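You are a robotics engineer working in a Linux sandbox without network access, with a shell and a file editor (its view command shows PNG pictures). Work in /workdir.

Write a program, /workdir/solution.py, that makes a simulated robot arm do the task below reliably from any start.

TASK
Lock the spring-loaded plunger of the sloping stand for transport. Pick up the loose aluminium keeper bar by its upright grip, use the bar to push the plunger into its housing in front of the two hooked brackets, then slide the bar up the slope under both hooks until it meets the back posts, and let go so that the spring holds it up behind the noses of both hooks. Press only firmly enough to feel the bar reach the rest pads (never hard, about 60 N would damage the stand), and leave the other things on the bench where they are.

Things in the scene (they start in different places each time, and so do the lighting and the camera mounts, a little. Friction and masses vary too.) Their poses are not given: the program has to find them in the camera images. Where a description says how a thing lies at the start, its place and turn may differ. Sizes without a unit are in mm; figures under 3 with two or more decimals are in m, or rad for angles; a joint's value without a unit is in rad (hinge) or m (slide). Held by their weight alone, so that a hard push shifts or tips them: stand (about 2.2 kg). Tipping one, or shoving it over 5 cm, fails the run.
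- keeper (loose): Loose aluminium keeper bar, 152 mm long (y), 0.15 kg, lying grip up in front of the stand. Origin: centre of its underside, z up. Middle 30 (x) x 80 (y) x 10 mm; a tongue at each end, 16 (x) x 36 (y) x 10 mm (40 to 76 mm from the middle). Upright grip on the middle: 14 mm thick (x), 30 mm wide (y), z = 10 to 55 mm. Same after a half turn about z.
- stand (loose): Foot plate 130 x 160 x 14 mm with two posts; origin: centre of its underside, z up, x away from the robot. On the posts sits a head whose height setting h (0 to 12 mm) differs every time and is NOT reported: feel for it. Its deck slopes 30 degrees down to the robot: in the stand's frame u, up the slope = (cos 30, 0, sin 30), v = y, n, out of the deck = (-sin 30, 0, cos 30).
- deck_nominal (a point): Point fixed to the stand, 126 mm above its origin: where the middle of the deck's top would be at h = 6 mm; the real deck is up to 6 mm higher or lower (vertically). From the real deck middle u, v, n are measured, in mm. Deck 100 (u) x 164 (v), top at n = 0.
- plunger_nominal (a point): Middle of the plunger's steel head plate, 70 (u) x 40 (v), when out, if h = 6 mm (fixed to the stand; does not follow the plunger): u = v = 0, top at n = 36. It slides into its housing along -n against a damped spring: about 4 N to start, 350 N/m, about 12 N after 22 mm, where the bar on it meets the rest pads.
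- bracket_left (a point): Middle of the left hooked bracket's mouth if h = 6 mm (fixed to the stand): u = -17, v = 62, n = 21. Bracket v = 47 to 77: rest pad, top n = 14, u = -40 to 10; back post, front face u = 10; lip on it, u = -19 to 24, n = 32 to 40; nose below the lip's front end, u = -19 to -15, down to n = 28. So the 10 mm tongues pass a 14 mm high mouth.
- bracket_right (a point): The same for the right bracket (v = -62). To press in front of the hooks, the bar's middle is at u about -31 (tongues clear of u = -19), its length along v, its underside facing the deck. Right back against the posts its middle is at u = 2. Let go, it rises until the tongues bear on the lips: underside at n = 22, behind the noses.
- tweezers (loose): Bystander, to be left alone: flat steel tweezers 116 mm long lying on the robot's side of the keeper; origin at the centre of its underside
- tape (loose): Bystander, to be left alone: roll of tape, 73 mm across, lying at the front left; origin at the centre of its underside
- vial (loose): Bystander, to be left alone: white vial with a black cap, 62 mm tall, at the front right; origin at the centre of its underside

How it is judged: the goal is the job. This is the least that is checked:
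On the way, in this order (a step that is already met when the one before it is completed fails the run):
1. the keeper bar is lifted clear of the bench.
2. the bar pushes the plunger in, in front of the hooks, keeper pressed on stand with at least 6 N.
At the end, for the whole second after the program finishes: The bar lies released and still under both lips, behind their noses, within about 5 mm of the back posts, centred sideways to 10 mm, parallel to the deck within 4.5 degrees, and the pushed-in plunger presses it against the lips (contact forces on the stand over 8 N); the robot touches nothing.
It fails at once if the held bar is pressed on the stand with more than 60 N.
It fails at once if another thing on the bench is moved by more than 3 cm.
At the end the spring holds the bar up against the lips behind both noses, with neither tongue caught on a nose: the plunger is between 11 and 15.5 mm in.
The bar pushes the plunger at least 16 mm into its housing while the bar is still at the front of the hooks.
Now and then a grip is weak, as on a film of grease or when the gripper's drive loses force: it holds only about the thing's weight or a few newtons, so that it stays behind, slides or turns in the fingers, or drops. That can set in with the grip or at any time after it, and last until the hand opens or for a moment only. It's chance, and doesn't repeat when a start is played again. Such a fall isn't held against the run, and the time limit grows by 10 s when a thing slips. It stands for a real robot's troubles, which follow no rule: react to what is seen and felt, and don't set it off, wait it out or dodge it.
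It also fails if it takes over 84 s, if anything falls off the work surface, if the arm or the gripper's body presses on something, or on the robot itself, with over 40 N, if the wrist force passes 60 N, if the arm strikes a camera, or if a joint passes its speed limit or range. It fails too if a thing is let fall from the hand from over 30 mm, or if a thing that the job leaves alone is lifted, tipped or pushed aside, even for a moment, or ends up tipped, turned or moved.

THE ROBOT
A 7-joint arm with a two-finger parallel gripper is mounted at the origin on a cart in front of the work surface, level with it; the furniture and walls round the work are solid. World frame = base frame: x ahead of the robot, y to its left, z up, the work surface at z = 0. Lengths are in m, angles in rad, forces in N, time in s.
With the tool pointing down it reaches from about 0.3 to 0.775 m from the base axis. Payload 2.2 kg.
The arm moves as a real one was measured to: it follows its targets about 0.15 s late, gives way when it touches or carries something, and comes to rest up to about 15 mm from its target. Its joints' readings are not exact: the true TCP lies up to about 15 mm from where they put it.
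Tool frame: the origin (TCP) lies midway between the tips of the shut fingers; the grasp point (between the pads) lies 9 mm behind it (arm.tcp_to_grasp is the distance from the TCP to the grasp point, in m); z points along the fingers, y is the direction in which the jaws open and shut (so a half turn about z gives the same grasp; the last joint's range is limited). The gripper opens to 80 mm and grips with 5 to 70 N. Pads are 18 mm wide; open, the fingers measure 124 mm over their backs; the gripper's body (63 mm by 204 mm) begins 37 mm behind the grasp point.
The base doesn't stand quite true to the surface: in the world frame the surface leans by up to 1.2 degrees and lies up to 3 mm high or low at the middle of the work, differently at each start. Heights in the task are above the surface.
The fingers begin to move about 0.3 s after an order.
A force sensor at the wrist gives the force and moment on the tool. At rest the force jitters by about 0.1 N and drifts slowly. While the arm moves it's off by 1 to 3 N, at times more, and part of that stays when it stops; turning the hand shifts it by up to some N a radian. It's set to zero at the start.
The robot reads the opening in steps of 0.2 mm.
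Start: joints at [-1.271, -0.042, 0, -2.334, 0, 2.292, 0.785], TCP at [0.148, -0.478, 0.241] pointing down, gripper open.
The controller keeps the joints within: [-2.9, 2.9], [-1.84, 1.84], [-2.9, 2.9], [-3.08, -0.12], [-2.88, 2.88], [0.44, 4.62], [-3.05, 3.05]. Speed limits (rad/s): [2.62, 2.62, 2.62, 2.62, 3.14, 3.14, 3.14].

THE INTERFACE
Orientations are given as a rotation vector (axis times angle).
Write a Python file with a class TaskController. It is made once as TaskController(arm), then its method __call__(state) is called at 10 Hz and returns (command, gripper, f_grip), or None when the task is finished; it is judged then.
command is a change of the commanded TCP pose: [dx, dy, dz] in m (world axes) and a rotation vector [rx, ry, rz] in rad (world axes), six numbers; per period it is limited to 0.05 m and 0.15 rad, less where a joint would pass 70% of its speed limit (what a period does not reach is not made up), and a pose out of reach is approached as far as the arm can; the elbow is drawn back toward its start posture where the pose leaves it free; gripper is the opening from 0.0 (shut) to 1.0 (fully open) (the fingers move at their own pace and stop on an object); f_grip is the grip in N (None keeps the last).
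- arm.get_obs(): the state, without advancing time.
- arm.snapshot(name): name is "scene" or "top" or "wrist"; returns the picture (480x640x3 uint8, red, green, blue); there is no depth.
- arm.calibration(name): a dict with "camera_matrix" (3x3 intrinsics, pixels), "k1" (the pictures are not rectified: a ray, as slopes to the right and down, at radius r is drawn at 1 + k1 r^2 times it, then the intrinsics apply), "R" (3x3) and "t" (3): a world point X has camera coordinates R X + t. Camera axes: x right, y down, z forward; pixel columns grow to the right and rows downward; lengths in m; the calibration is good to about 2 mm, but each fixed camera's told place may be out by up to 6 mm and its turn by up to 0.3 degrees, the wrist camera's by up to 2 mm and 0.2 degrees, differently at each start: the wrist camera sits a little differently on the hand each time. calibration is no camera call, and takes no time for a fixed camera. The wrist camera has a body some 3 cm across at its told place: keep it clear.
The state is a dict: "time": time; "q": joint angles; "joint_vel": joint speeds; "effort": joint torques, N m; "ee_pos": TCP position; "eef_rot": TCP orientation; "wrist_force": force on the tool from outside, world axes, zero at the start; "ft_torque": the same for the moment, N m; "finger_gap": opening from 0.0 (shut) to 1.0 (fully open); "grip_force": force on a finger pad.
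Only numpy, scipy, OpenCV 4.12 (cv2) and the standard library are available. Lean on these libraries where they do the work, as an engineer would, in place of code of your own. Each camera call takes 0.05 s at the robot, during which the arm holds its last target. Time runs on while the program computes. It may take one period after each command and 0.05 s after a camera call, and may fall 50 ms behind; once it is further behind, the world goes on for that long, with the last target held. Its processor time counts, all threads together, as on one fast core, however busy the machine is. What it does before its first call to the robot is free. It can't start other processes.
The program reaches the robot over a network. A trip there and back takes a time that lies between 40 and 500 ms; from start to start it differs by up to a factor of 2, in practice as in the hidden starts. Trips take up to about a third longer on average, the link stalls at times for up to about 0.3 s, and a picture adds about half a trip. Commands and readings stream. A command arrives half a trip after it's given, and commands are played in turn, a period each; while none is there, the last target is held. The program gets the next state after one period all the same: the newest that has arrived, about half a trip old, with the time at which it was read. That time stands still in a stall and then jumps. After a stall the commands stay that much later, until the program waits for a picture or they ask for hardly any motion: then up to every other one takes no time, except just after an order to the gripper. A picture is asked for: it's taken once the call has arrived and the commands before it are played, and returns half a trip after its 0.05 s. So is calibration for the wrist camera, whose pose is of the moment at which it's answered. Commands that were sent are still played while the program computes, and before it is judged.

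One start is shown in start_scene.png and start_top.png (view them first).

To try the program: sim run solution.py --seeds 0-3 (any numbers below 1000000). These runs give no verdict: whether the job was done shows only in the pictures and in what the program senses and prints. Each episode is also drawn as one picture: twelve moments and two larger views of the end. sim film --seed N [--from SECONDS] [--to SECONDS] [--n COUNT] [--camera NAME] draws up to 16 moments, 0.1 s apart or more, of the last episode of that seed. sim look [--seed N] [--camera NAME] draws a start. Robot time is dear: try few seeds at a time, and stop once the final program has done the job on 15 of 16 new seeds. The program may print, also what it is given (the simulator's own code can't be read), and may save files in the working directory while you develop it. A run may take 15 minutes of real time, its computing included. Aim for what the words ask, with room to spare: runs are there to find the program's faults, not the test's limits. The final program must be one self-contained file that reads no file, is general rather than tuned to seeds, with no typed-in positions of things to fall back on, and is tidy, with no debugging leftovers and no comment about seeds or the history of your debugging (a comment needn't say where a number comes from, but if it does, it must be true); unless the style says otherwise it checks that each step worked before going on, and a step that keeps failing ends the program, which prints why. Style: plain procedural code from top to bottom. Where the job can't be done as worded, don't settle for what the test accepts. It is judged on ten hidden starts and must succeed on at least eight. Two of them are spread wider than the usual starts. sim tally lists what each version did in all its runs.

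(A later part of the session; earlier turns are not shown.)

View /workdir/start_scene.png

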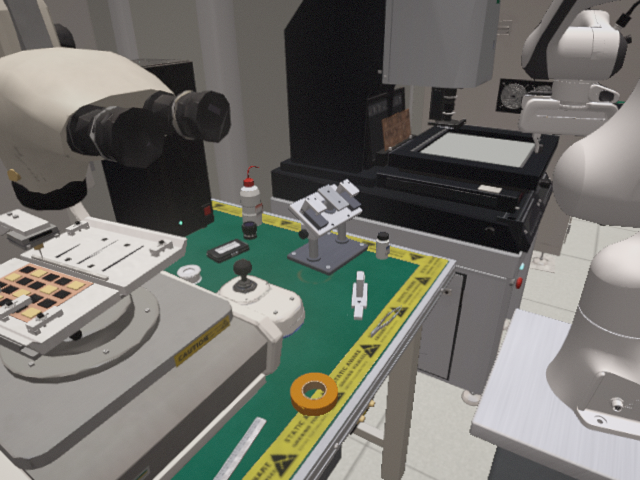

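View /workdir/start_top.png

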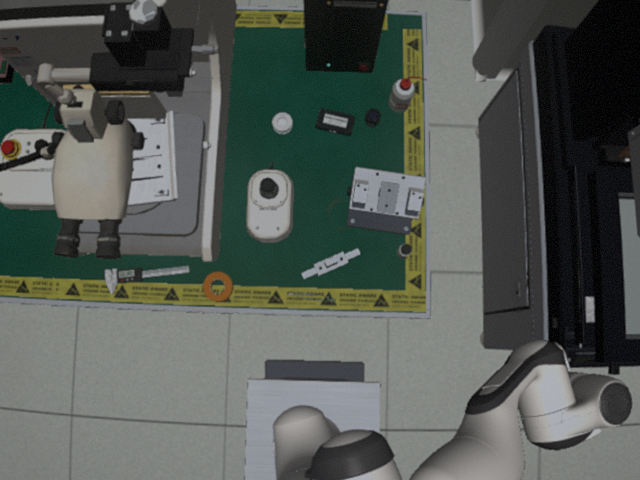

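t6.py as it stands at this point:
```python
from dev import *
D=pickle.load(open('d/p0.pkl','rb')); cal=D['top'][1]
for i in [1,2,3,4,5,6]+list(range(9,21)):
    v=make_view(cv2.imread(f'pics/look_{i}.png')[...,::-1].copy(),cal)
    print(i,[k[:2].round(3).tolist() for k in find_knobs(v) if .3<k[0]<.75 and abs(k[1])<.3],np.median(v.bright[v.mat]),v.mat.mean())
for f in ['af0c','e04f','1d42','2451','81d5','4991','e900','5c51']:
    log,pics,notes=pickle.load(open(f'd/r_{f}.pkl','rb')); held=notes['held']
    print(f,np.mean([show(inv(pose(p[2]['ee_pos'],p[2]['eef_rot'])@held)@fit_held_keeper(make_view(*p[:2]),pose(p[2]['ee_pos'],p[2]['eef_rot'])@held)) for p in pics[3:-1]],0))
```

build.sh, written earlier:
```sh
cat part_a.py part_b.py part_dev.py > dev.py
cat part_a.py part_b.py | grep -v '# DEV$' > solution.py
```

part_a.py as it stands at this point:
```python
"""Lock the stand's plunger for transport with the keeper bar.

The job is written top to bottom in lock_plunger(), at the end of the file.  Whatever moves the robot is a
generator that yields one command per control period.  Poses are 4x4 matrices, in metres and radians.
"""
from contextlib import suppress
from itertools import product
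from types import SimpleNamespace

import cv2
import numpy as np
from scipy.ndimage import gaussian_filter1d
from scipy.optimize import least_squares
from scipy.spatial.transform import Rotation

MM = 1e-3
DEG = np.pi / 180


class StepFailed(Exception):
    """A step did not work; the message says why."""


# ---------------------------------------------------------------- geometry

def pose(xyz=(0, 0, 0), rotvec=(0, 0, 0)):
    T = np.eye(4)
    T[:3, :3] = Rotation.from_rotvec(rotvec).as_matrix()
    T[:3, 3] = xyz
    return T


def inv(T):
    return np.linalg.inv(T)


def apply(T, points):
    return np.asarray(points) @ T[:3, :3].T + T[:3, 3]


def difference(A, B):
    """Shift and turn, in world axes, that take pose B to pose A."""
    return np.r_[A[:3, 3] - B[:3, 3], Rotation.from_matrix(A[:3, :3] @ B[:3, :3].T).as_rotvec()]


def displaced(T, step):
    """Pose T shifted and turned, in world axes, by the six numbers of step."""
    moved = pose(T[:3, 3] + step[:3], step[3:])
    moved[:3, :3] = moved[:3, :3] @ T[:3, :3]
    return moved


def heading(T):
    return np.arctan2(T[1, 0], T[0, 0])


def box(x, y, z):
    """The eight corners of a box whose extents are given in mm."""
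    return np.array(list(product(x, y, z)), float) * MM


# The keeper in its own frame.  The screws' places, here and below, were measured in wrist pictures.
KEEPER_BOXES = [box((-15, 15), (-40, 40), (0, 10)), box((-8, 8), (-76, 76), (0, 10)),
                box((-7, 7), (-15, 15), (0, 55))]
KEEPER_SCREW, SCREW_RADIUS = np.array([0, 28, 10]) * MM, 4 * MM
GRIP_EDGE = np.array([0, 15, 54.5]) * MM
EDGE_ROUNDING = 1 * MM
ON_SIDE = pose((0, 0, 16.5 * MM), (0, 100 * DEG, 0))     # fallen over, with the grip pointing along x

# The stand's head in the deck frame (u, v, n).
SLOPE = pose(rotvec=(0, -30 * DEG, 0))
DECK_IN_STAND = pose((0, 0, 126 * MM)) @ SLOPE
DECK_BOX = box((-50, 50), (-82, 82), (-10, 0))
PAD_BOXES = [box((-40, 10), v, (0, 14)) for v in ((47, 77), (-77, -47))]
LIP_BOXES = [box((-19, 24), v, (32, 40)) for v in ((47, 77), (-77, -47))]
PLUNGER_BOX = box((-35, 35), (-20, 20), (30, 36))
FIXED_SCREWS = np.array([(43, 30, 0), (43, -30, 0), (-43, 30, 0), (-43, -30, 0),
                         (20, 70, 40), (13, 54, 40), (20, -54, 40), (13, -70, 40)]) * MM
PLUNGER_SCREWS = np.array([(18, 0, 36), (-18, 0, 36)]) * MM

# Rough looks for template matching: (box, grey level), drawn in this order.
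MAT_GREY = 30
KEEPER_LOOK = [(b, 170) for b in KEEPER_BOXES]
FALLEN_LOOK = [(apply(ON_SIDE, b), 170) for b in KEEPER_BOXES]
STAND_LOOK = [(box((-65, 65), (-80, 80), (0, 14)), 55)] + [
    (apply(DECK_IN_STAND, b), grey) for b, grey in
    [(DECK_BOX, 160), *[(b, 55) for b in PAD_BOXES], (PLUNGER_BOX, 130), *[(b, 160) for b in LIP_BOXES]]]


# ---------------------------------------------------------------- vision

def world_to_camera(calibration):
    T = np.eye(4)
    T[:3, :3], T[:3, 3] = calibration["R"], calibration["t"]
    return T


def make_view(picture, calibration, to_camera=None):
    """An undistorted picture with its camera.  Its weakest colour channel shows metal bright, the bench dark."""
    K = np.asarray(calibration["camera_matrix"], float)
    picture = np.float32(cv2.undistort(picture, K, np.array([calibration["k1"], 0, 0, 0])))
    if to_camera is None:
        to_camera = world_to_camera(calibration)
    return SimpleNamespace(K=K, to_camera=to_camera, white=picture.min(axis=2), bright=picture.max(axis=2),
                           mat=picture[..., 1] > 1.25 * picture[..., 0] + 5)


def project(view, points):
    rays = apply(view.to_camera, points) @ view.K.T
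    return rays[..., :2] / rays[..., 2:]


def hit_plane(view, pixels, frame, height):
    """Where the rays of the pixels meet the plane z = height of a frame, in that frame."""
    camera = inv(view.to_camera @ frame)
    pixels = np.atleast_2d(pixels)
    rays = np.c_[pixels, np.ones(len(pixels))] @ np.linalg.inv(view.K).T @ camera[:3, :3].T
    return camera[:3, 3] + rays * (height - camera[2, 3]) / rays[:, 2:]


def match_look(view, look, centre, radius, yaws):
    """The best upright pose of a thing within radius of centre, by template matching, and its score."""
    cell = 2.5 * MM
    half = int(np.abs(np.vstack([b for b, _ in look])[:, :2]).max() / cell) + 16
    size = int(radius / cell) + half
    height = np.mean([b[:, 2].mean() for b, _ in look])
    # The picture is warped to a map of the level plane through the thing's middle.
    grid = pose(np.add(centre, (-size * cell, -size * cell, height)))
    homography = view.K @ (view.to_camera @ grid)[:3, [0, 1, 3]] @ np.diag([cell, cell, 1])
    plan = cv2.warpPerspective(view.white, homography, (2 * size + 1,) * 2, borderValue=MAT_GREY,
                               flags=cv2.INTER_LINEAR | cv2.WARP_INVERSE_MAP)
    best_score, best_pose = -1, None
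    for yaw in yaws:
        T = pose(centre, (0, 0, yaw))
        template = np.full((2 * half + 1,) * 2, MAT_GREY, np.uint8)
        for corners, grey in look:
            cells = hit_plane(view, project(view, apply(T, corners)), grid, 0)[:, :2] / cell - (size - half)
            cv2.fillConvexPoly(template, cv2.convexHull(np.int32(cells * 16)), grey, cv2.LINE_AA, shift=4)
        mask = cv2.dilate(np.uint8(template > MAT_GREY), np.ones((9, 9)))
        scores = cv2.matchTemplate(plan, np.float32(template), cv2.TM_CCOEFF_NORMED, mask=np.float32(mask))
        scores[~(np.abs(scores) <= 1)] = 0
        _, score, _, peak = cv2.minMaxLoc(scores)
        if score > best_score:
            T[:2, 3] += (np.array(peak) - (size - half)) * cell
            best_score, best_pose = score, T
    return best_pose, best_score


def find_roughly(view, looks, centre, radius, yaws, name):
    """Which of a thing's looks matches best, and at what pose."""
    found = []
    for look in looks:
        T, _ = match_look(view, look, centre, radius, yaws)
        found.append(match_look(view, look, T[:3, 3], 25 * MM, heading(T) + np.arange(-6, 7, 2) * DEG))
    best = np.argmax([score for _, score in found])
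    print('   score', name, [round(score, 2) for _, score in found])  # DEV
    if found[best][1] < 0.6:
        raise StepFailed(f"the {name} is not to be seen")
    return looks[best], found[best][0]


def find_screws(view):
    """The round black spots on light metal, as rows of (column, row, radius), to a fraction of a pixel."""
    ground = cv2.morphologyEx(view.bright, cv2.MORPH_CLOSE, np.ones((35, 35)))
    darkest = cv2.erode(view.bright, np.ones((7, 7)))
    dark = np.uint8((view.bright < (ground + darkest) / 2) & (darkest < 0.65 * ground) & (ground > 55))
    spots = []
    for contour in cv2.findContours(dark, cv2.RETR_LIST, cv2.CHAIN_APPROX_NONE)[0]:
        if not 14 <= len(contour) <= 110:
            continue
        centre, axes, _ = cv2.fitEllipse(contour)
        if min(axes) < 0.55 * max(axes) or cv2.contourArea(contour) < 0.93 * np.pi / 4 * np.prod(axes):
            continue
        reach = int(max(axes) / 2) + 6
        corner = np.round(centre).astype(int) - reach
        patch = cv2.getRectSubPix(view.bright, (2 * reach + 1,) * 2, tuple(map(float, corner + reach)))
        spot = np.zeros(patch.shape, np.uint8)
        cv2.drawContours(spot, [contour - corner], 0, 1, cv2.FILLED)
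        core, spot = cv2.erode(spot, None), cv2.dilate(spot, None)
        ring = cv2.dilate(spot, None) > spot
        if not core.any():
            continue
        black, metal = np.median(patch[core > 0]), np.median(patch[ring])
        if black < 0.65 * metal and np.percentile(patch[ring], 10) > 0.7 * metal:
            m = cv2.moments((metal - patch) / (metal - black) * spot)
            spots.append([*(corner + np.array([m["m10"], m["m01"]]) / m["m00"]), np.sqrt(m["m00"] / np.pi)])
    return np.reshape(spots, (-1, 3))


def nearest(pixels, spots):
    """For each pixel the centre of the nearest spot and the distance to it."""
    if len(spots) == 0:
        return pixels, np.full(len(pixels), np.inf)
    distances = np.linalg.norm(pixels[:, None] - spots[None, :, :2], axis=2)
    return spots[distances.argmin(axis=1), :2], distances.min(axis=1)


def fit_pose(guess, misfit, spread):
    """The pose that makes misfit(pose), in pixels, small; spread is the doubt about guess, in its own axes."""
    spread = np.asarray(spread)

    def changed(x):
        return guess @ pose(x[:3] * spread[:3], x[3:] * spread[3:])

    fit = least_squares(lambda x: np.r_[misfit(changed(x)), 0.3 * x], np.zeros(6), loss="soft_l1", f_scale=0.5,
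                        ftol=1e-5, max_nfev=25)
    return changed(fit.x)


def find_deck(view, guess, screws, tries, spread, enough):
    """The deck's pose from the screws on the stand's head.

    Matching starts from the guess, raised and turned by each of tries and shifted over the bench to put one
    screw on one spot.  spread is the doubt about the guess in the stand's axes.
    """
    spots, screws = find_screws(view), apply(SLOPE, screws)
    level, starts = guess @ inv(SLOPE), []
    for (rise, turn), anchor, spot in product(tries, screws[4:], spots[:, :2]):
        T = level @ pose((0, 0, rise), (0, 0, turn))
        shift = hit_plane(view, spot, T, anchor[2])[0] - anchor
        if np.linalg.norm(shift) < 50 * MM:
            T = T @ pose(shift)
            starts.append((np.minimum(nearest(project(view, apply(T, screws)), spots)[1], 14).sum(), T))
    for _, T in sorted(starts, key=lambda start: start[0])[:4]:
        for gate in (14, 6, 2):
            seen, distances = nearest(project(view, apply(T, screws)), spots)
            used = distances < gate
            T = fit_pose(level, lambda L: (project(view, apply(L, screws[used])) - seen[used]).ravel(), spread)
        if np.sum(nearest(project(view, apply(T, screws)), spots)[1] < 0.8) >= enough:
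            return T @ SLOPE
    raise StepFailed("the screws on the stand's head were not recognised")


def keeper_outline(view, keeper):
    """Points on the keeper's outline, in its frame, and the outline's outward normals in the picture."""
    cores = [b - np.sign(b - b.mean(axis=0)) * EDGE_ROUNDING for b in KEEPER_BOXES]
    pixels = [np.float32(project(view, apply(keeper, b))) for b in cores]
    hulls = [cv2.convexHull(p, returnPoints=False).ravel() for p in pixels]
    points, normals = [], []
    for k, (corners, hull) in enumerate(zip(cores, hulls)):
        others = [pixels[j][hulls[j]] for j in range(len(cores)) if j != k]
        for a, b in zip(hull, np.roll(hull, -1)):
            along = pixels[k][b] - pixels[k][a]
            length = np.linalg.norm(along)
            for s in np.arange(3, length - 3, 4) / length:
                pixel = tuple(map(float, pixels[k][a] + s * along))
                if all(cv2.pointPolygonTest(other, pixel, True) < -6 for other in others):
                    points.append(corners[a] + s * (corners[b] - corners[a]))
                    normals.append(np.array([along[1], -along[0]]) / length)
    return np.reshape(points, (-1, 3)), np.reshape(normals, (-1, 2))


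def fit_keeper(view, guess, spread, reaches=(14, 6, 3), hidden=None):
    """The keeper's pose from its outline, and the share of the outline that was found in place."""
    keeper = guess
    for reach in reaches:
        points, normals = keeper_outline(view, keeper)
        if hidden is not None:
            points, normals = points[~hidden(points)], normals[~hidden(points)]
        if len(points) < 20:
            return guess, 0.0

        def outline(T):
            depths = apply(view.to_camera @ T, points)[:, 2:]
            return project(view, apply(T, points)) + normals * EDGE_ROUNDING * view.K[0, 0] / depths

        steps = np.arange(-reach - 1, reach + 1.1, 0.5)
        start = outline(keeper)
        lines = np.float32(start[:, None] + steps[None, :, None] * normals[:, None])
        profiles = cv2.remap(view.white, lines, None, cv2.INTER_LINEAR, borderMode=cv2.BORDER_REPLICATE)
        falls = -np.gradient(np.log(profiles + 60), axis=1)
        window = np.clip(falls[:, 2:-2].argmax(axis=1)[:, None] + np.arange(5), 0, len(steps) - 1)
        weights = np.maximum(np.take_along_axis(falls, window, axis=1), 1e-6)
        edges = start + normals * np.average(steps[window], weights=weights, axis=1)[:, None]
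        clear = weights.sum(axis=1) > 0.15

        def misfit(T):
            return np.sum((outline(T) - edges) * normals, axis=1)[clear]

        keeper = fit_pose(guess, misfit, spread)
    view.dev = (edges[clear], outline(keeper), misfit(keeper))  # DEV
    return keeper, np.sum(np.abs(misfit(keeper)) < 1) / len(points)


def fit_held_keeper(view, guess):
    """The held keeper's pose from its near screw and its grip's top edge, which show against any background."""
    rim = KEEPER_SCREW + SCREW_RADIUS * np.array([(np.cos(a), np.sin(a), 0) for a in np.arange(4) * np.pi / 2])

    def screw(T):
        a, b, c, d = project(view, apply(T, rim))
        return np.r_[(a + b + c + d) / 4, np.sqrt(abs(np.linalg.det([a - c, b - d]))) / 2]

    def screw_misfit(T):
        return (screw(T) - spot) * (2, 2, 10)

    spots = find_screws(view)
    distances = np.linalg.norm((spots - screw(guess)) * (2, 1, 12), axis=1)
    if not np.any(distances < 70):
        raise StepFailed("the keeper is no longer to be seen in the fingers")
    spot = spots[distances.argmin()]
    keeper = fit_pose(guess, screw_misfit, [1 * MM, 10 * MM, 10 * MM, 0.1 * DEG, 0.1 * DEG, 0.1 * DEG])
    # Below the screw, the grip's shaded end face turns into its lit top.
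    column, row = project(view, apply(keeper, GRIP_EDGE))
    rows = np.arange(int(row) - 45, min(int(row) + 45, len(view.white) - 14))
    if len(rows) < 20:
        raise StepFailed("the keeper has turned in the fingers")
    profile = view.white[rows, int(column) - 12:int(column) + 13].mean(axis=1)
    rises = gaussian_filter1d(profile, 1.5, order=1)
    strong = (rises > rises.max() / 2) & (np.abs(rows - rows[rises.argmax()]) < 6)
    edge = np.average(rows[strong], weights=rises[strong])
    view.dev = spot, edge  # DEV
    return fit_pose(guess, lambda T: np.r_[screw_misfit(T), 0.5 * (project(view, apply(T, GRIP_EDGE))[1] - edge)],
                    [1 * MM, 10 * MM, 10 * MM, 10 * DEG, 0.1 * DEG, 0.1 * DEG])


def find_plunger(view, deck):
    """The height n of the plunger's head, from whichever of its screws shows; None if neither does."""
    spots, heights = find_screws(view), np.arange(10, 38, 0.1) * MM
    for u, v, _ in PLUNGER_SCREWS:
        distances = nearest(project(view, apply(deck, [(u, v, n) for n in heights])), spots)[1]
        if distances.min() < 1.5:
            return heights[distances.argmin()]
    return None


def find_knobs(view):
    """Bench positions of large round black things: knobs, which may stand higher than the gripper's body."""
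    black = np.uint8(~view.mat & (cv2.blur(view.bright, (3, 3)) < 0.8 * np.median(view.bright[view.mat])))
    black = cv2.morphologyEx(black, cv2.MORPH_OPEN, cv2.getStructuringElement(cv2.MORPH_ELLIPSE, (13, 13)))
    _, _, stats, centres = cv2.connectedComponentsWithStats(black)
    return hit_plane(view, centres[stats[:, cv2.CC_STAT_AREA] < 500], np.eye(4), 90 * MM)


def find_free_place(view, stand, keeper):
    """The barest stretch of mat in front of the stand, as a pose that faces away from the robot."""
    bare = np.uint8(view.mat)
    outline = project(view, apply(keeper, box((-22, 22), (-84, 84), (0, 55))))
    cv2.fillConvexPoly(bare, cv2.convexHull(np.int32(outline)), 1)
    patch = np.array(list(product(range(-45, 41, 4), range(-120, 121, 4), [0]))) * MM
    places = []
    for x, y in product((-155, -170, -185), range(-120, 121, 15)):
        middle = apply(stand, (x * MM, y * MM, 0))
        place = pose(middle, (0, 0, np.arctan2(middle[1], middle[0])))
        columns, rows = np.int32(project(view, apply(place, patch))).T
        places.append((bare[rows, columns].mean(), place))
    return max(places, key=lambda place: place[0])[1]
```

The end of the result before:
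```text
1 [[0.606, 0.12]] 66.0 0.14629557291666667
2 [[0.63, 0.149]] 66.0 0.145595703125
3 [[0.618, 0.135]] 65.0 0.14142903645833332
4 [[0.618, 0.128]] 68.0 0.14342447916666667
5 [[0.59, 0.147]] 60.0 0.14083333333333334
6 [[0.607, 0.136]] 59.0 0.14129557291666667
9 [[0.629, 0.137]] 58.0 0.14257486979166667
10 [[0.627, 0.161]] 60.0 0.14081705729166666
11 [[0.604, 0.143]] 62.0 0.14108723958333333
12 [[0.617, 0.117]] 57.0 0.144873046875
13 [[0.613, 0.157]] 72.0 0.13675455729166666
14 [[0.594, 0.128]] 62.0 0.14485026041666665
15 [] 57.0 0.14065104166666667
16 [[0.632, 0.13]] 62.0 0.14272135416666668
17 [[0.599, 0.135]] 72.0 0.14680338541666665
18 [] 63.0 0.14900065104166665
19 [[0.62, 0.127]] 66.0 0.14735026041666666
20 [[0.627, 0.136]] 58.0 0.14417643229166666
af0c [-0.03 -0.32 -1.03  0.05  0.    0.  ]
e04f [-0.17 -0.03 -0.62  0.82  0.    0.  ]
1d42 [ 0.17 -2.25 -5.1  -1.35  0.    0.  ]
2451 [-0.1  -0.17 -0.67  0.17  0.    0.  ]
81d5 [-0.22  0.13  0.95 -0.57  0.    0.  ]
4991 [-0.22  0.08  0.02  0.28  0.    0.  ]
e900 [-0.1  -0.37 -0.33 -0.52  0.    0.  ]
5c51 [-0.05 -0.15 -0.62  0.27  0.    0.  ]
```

```bash
cd /workdir; sed -i 's/< 0.8 \* np.median(view.bright\[view.mat\])/< np.median(view.bright[view.mat])/' part_a.py; sh build.sh; python3 t6.py | head -18; sim run dev.py --seeds 4-9 | grep -v -e score -e drawn -e printed
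```

```text
1 [[0.602, 0.119]] 66.0 0.14629557291666667
2 [[0.627, 0.147]] 66.0 0.145595703125
3 [[0.615, 0.134]] 65.0 0.14142903645833332
4 [[0.616, 0.128]] 68.0 0.14342447916666667
5 [[0.588, 0.145]] 60.0 0.14083333333333334
6 [[0.615, -0.082], [0.605, 0.135]] 59.0 0.14129557291666667
9 [[0.625, 0.137]] 58.0 0.14257486979166667
10 [[0.626, 0.16], [0.62, -0.05], [0.621, -0.122]] 60.0 0.14081705729166666
11 [[0.6, 0.142]] 62.0 0.14108723958333333
12 [[0.615, 0.116]] 57.0 0.144873046875
13 [[0.611, 0.155]] 72.0 0.13675455729166666
14 [[0.592, 0.128]] 62.0 0.14485026041666665
15 [] 57.0 0.14065104166666667
16 [[0.629, 0.13]] 62.0 0.14272135416666668
17 [[0.595, 0.133]] 72.0 0.14680338541666665
18 [[0.613, 0.13], [0.592, -0.131]] 63.0 0.14900065104166665
19 [[0.616, 0.125]] 66.0 0.14735026041666666
20 [[0.623, 0.134]] 58.0 0.14417643229166666
seed 4: ran (41.03 s, 1.11 s of it while the program computed)
  peaks (forces smoothed over 0.04 s; joint_speed as a share of its limit): {'wrist_N': 15.19, 'joint_speed': 0.32}
    lag 0.49
      knobs [[0.779, -0.12], [0.597, 0.124]] free [479.8 -78.4   0.    0.    0.   -9.3]
      grasp clearance 9 shift -0.021 twist 0 yaw 129
      6.1 keeper [502.4 -64.1   8.9   0.5   0.2  40.1] share 0.97 vs top [  2.6 -12.4   8.9   0.5   0.2   0.6]
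      8.7 settled [ 1.8 -0.2  0.6  0.1  0.1  0.9]
      12.2 held [ 0.  -2.9 27.9 -0.6  0.   0. ] change [ 0.3  1.1 -2.  -1.5  0.2  0.1] share 0.88 grip 70.00038385391235
      16.5 deck [647.5 -75.7 129.9  -0.6 -29.7  13.1] vs guess [-2.   2.2 -4.6 -1.1  0.3 -0.8] held [-0.1 -0.2 -0.6  0.1]
      23.4 pads [-32.2  -1.2  13.8  -0.1   0.    1.8] [-0.9  2.6 13.8] n 12.8
      24.4 stand [0.5 1.  0.1] bar [-31.3  -3.6  13.9  -0.1   0.    0.6] F [-1.3  2.1 13.8] felt 0.1 pl 13.8 held [-0.1 -0.3 -0.6  0. ]
      26.7 stand [0.2 0.3 0.1] bar [-22.1  -0.   15.   -0.3   0.2  -0.2] F [-1.5  0.2 10.5] felt -0.0 pl 14.8 held [-0.1 -0.2 -0.7 -0. ]
      29.0 stand [-0.3 -0.1 -0. ] bar [-10.9   0.5  16.   -0.3  -0.2   0.1] F [-1.4  1.1 10.3] felt -0.2 pl 15.7 held [-0.2 -0.2 -1.   0. ]
      31.3 stand [-0.1  0.2 -0. ] bar [ 0.5 -1.  16.  -0.3 -0.6 -0.1] F [-1.4 -0.  10. ] felt -0.1 pl 15.8 held [-0.2 -0.2 -0.8 -0.2]
      33.0 stand [ 0.7 -0.1 -0. ] bar [ 2.2 -0.7 16.6  0.2 -0.  -0. ] F [-3.   0.4  9.2] felt 0.3 pl 16.1 held [-0.2 -0.3 -1.  -0.5]
      35.1 lips [ 2.2 -1.  21.1  0.2 -0.3 -0.2] [-1.4  1.8  7.3]
    Locked: the keeper is 0.1 mm from the posts and 0.8 mm off centre, the plunger 14.3 mm in.
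    low grip [(35.8, 5)] [(35.8, 5)] 1
    saved d/r_4089.pkl end 39.5
seed 5: ran (36.95 s, 1.1 s of it while the program computed)
  peaks (forces smoothed over 0.04 s; joint_speed as a share of its limit): {'wrist_N': 13.74, 'joint_speed': 0.47}
    lag 0.42
      knobs [[0.783, -0.126], [0.603, -0.102], [0.601, 0.119]] free [509.8 -76.9   0.    0.    0.   -8.6]
      grasp clearance 8 shift -0.007 twist 0 yaw 28
      4.3 keeper [518.4 -20.    4.5   2.    0.1 -61.9] share 0.97 vs top [7.7 6.3 4.5 2.  0.1 0.1]
      6.8 settled [-1.4 -0.5  1.1 -0.1 -0.2  0.1]
      9.7 held [-0.   2.2 27.9  0.2  0.   0. ] change [ 0.8  1.2 -1.4 -1.4 -0.1 -0.1] share 0.9 grip 69.99977588653564
      14.4 deck [674.6 -84.2 129.5   0.8 -30.4   7.4] vs guess [-1.8  4.8 -0.1  0.5 -0.4 -0.5] held [-0.1 -0.2 -1.4  0.5]
      21.0 pads [-32.5  -0.5  13.4  -0.1   0.2  -0.2] [-2.   1.3 13.4] n 14.0
      21.9 stand [1.2 0.8 0.3] bar [-31.5  -2.3  13.5  -0.2   0.2  -0.5] F [-1.6  1.5 13.1] felt 0.0 pl 13.7 held [-0.1 -0.2 -0.8  0.1]
      24.0 stand [1.1 0.2 0. ] bar [-21.5   0.   16.6  -0.4  -0.2   0.1] F [-2.1 -0.5  9.9] felt -0.4 pl 16.1 held [-0.1 -0.1 -1.6  0.5]
      26.1 stand [-0.3  0.1 -0. ] bar [-9.7 -0.3 15.7 -0.1 -0.5 -0.1] F [-1.9 -0.4 10.1] felt 0.0 pl 15.5 held [-0.2 -0.2 -1.3  0.2]
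      28.0 stand [-0.1  0.  -0. ] bar [-1.2 -0.3 15.8  0.1 -0.  -0.1] F [-2.1 -0.3 10. ] felt 0.1 pl 15.5 held [-0.1 -0.3 -1.5  0.1]
      29.7 stand [1.4 0.  0.1] bar [ 2.1 -0.2 16.5  0.   0.1 -0. ] F [-3.4 -0.5  9.2] felt 0.0 pl 16.2 held [-0.1 -0.3 -1.6  0.3]
      31.7 lips [ 2.9 -0.6 21.6 -0.1 -0.1 -0. ] [ 1.3 -1.  -2.4]
    Locked: the keeper is 0.1 mm from the posts and 0.1 mm off centre, the plunger 14.2 mm in.
    low grip [] [] 0
    saved d/r_e63f.pkl end 35.4833
seed 6: ran (46.04 s, 1.22 s of it while the program computed)
  peaks (forces smoothed over 0.04 s; joint_speed as a share of its limit): {'wrist_N': 14.46, 'joint_speed': 0.5}
    lag 0.47
      knobs [[0.786, -0.124], [0.6, 0.12]] free [465.6 -66.9   0.    0.    0.   -8.2]
      grasp clearance 16 shift 0.0 twist 0 yaw 37
      4.4 keeper [477.2 -88.3  10.    0.1   0.7 -53.9] share 0.97 vs top [ 6.3  3.8 10.   0.1  0.7 -1.4]
      6.9 settled [-1.7 -2.3  1.  -0.1 -0.   0.7]
      10.1 held [ 0.   1.7 27.9 -0.4  0.   0. ] change [ 1.1  2.  -0.8 -1.2  0.   0. ] share 0.89 grip 69.9400806427002
      15.0 deck [ 618.4 -154.7  141.2   -0.1  -29.9   -4. ] vs guess [-0.4  0.3  6.2 -0.2  0.1 -0. ] held [-0.1 -0.1 -1.   0.6]
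      21.8 pads [-31.   -1.4  13.6  -0.3   0.1   0.3] [-0.3  0.8 13.7] n 12.8
      22.9 stand [2.9 0.7 0.6] bar [-31.4  -2.4  14.1  -0.4  -0.2  -1.2] F [-0.9  0.9 12.3] felt 0.1 pl 13.8 held [-0.1 -0.1 -0.8  0.3]
      25.2 stand [ 4.8  0.7 -0.1] bar [-25.    0.2  18.   -0.4  -0.7   0.4] F [-1.8  0.5  9.6] felt -0.0 pl 17.7 held [-0.2 -0.1 -1.   0.3]
    The keeper is too high for the hooks; pressing again.
      27.2 pads [-21.8  -0.1  13.1  -0.1  -0.4   0. ] [-0.3  0.9 13.6] n 9.6
      28.2 stand [ 3.3 -0.4  0.3] bar [-23.    0.1  14.1  -0.3  -0.4  -0.2] F [-0.   0.4 14.1] felt -0.0 pl 13.7 held [-0.2 -0.  -0.8  0. ]
      31.8 stand [ 2.  -0.1  0.1] bar [-13.4   0.2  16.1   0.1  -0.   -0. ] F [-1.4  1.1 10.3] felt 0.2 pl 15.9 held [-0.2 -0.3 -1.  -0.1]
      35.4 stand [-0.   0.  -0.1] bar [-2.7  0.3 16.6  0.1  0.1  0.1] F [-1.5  1.   9.9] felt 0.1 pl 16.3 held [-0.1 -0.2 -0.9 -0.2]
      38.2 stand [2.2 0.2 0.1] bar [ 2.2 -1.2 18.6 -0.1  0.   0. ] F [-2.  -0.8  9. ] felt -0.1 pl 18.4 held [-0.2 -0.  -0.6 -0.2]
      40.2 lips [ 3.5 -1.2 21.3 -0.1 -0.2 -0.4] [ 0.5 -0.9 -0. ]
    Locked: the keeper is 0.3 mm from the posts and 0.9 mm off centre, the plunger 14.2 mm in.
    low grip [] [] 0
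    saved d/r_04d3.pkl end 44.4833
seed 7: ran (38.97 s, 1.12 s of it while the program computed)
  peaks (forces smoothed over 0.04 s; joint_speed as a share of its limit): {'wrist_N': 14.25, 'joint_speed': 0.41}
    lag 0.5
      knobs [[0.787, -0.124], [0.6, 0.12]] free [497.5 -77.5   0.    0.    0.   -8.9]
      grasp clearance 39 shift 0.0 twist 0 yaw 28
      4.3 keeper [ 490.1 -128.8    6.5    2.1    0.4  -61.5] share 0.97 vs top [6.9 4.9 6.5 2.1 0.4 0.5]
      6.8 settled [-1.8 -1.4  1.  -0.2 -0.4  0.5]
      10.1 held [ 0.   2.9 27.9  0.5  0.   0. ] change [-0.   2.1 -1.6 -1.3 -0.1  0.1] share 0.9 grip 69.89341378211975
      14.9 deck [ 655.5 -137.9  139.3    0.6  -31.    -1.7] vs guess [-0.5  3.4  8.2 -0.3 -1.  -1.4] held [-0.1 -0.1 -0.9  0.1]
      21.8 pads [-32.1  -0.7  13.7  -0.1   0.2  -0.1] [-1.9  1.7 13.6] n 12.2
      22.7 stand [0.9 1.1 0.2] bar [-30.7  -3.   13.8  -0.2   0.1  -0.4] F [-1.9  1.5 13. ] felt -0.1 pl 13.8 held [-0.2 -0.3 -1.1  0.2]
      25.0 stand [ 0.2  0.2 -0. ] bar [-21.4  -0.3  16.   -0.4  -0.3   0.1] F [-1.8 -0.4 10.3] felt -0.4 pl 15.4 held [-0.2 -0.1 -0.9  0. ]
      27.3 stand [-0.2  0.  -0. ] bar [-9.  -0.3 16.2 -0.2 -0.7 -0.1] F [-1.7 -0.9  9.9] felt -0.2 pl 15.9 held [-0.3 -0.1 -0.6 -0.2]
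      29.4 stand [-0.1 -0.1 -0. ] bar [-1.   0.1 16.   0.3 -0.1 -0.1] F [-1.7  0.  10.1] felt 0.2 pl 15.7 held [-0.2 -0.3 -0.9 -0.1]
      31.4 stand [ 1.4 -0.   0.1] bar [ 2.2  0.  16.4  0.   0.1 -0. ] F [-3.1 -0.3 10.1] felt 0.1 pl 16.2 held [-0.2 -0.3 -0.7 -0.2]
      33.4 lips [ 2.1 -0.1 22.1 -0.1 -0.1 -0.2] [0.5 0.1 1.9]
    Locked: the keeper is 0.1 mm from the posts and 0.0 mm off centre, the plunger 14.2 mm in.
    low grip [] [] 0
    saved d/r_9a47.pkl end 37.4417
seed 8: ran (46.65 s, 1.27 s of it while the program computed)
  peaks (forces smoothed over 0.04 s; joint_speed as a share of its limit): {'wrist_N': 17.38, 'joint_speed': 0.44}
    lag 0.44
      knobs [[0.784, -0.127], [0.597, 0.117]] free [467.9 -76.7   0.    0.    0.   -9.3]
      grasp clearance 24 shift 0.0 twist 0 yaw 64
      4.6 keeper [458.5 -33.2   7.8   0.9   0.1 -27.6] share 0.97 vs top [ 5.1  2.4  7.8  0.9  0.1 -1.6]
      7.0 settled [-0.7 -1.6  1.1  0.   0.   0.3]
      9.6 held [ 0.   0.3 28.1 -0.4  0.   0. ] change [-0.3  2.2 -2.6 -1.4  0.   0.1] share 0.89 grip 69.9411392211914
      14.0 deck [627.4 -84.8 135.1  -0.1 -30.3  -4.3] vs guess [-0.   2.8  1.6 -0.3 -0.3 -0.3] held [-0.1 -0.3 -1.3  0.4]
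      21.6 pads [-29.4  -0.4  11.1  -0.1  -0.4  -0. ] [-0.1 -0.1 13.5] n 7.4
      22.6 stand [4.5 0.9 0.1] bar [-31.7  -1.2  13.6  -0.1  -0.6  -0.1] F [-0.6  0.1 12.2] felt -0.1 pl 13.8 held [-0.1 -0.2 -0.8  0.2]
      24.7 stand [ 9.   1.  -0.1] bar [-28.3  -0.3  18.7   0.3  -0.5   0. ] F [-1.3 -0.2  9. ] felt 0.2 pl 18.3 held [-0.1 -0.4 -1.4 -0.1]
    The keeper is too high for the hooks; pressing again.
      26.3 pads [-30.7   0.2  13.9  -0.   -0.    0. ] [ 1.3  0.  15.6] n 11.4
      27.2 stand [-0.1  0.1  0. ] bar [-30.4   0.2  14.   -0.1  -0.   -0. ] F [ 1.7 -0.5 16.7] felt 0.0 pl 13.7 held [-0.1 -0.3 -1.5  0.4]
      29.9 stand [ 3.9  0.2 -0.1] bar [-26.1  -1.1  16.6  -0.    0.2  -0.1] F [-1.5 -0.6  9.7] felt -0.0 pl 16.4 held [-0.1 -0.2 -1.   0.1]
      33.7 stand [-0.  0. -0.] bar [-12.9   1.   15.9   0.    0.1   0.1] F [-1.4 -0.3 10.2] felt -0.0 pl 15.6 held [-0.2 -0.3 -1.4  0.3]
      37.0 stand [-0. -0. -0.] bar [-2.6  2.8 15.9  0.1  0.1  0.1] F [-1.   0.6 10.1] felt 0.1 pl 15.7 held [-0.2 -0.3 -1.5  0.4]
      39.5 stand [ 2.1 -0.3 -0. ] bar [ 2.1  0.1 18.4 -0.   0.1 -0.1] F [-1.5  0.6  9.1] felt 0.0 pl 18.2 held [-0.2 -0.3 -1.6  0.4]
      41.4 lips [ 3.6 -0.7 21.2 -0.  -0.2 -0.4] [0.3 1.1 2.1]
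    Locked: the keeper is 0.3 mm from the posts and 0.2 mm off centre, the plunger 14.0 mm in.
    low grip [] [] 0
    saved d/r_89f6.pkl end 45.1917
seed 9: ran (38.93 s, 1.07 s of it while the program computed)
  peaks (forces smoothed over 0.04 s; joint_speed as a share of its limit): {'wrist_N': 13.24, 'joint_speed': 0.38}
    lag 0.47
      knobs [[0.791, -0.122], [0.607, 0.123]] free [510.6 -77.1   0.    0.    0.   -8.6]
      grasp clearance 74 shift 0.0 twist 0 yaw 70
      4.8 keeper [442.5 -65.7   7.3   0.    0.  -20.3] share 0.97 vs top [ 2.2 -6.3  7.3  0.   0.   0.2]
      7.2 settled [ 0.4 -1.9  1.1  0.   0.   1.3]
      10.1 held [-0.  -0.8 28.1 -0.5  0.   0. ] change [ 1.1  2.2 -1.4 -1.7  0.1  0.1] share 0.88 grip 69.98959064483643
      14.5 deck [665.1 -99.2 132.3  -0.6 -30.   -1.5] vs guess [-0.4  4.9 -0.9 -0.3 -0.   0.4] held [-0.1  0.1 -0.1  0.4]
      21.6 pads [-32.5  -0.2  14.   -0.1   0.1  -0. ] [-1.8  1.5 13.9] n 11.0
      22.7 stand [0.5 0.8 0.6] bar [-30.8  -1.7  14.2  -0.5  -0.3  -0.6] F [-1.4  0.8 11. ] felt 0.1 pl 14.0 held [-0.1  0.   0.3 -0.1]
      25.0 stand [0.  0.3 0. ] bar [-19.6  -1.   16.1  -0.3  -1.    0. ] F [-1.3 -0.9 10.3] felt 0.2 pl 15.5 held [-0.2  0.1  0.1 -0.2]
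      27.1 stand [-0.1 -0.2 -0. ] bar [-11.3   0.3  16.    0.2   0.   -0.1] F [-1.6 -0.7 10.2] felt 0.4 pl 15.9 held [-0.1 -0.1  0.1 -0.4]
      29.3 stand [-0. -0. -0.] bar [-2.   0.9 15.8  0.   0.1  0.1] F [-1.9  0.3 10.1] felt 0.2 pl 15.6 held [-0.1 -0.   0.1 -0.5]
      31.4 stand [ 0.9 -0.1  0.1] bar [ 2.1  0.4 17.1 -0.   0.2 -0. ] F [-2.8  0.6  9.4] felt 0.2 pl 16.9 held [-0.1 -0.1 -0.2 -0.4]
      33.4 lips [ 2.1  0.3 22.2 -0.1  0.   0.1] [0.6 1.  0.8]
    Locked: the keeper is 0.0 mm from the posts and 0.5 mm off centre, the plunger 14.1 mm in.
    low grip [(34.0, 33)] [(34.0, 33)] 1
    saved d/r_ebe1.pkl end 37.4167
6 run
```

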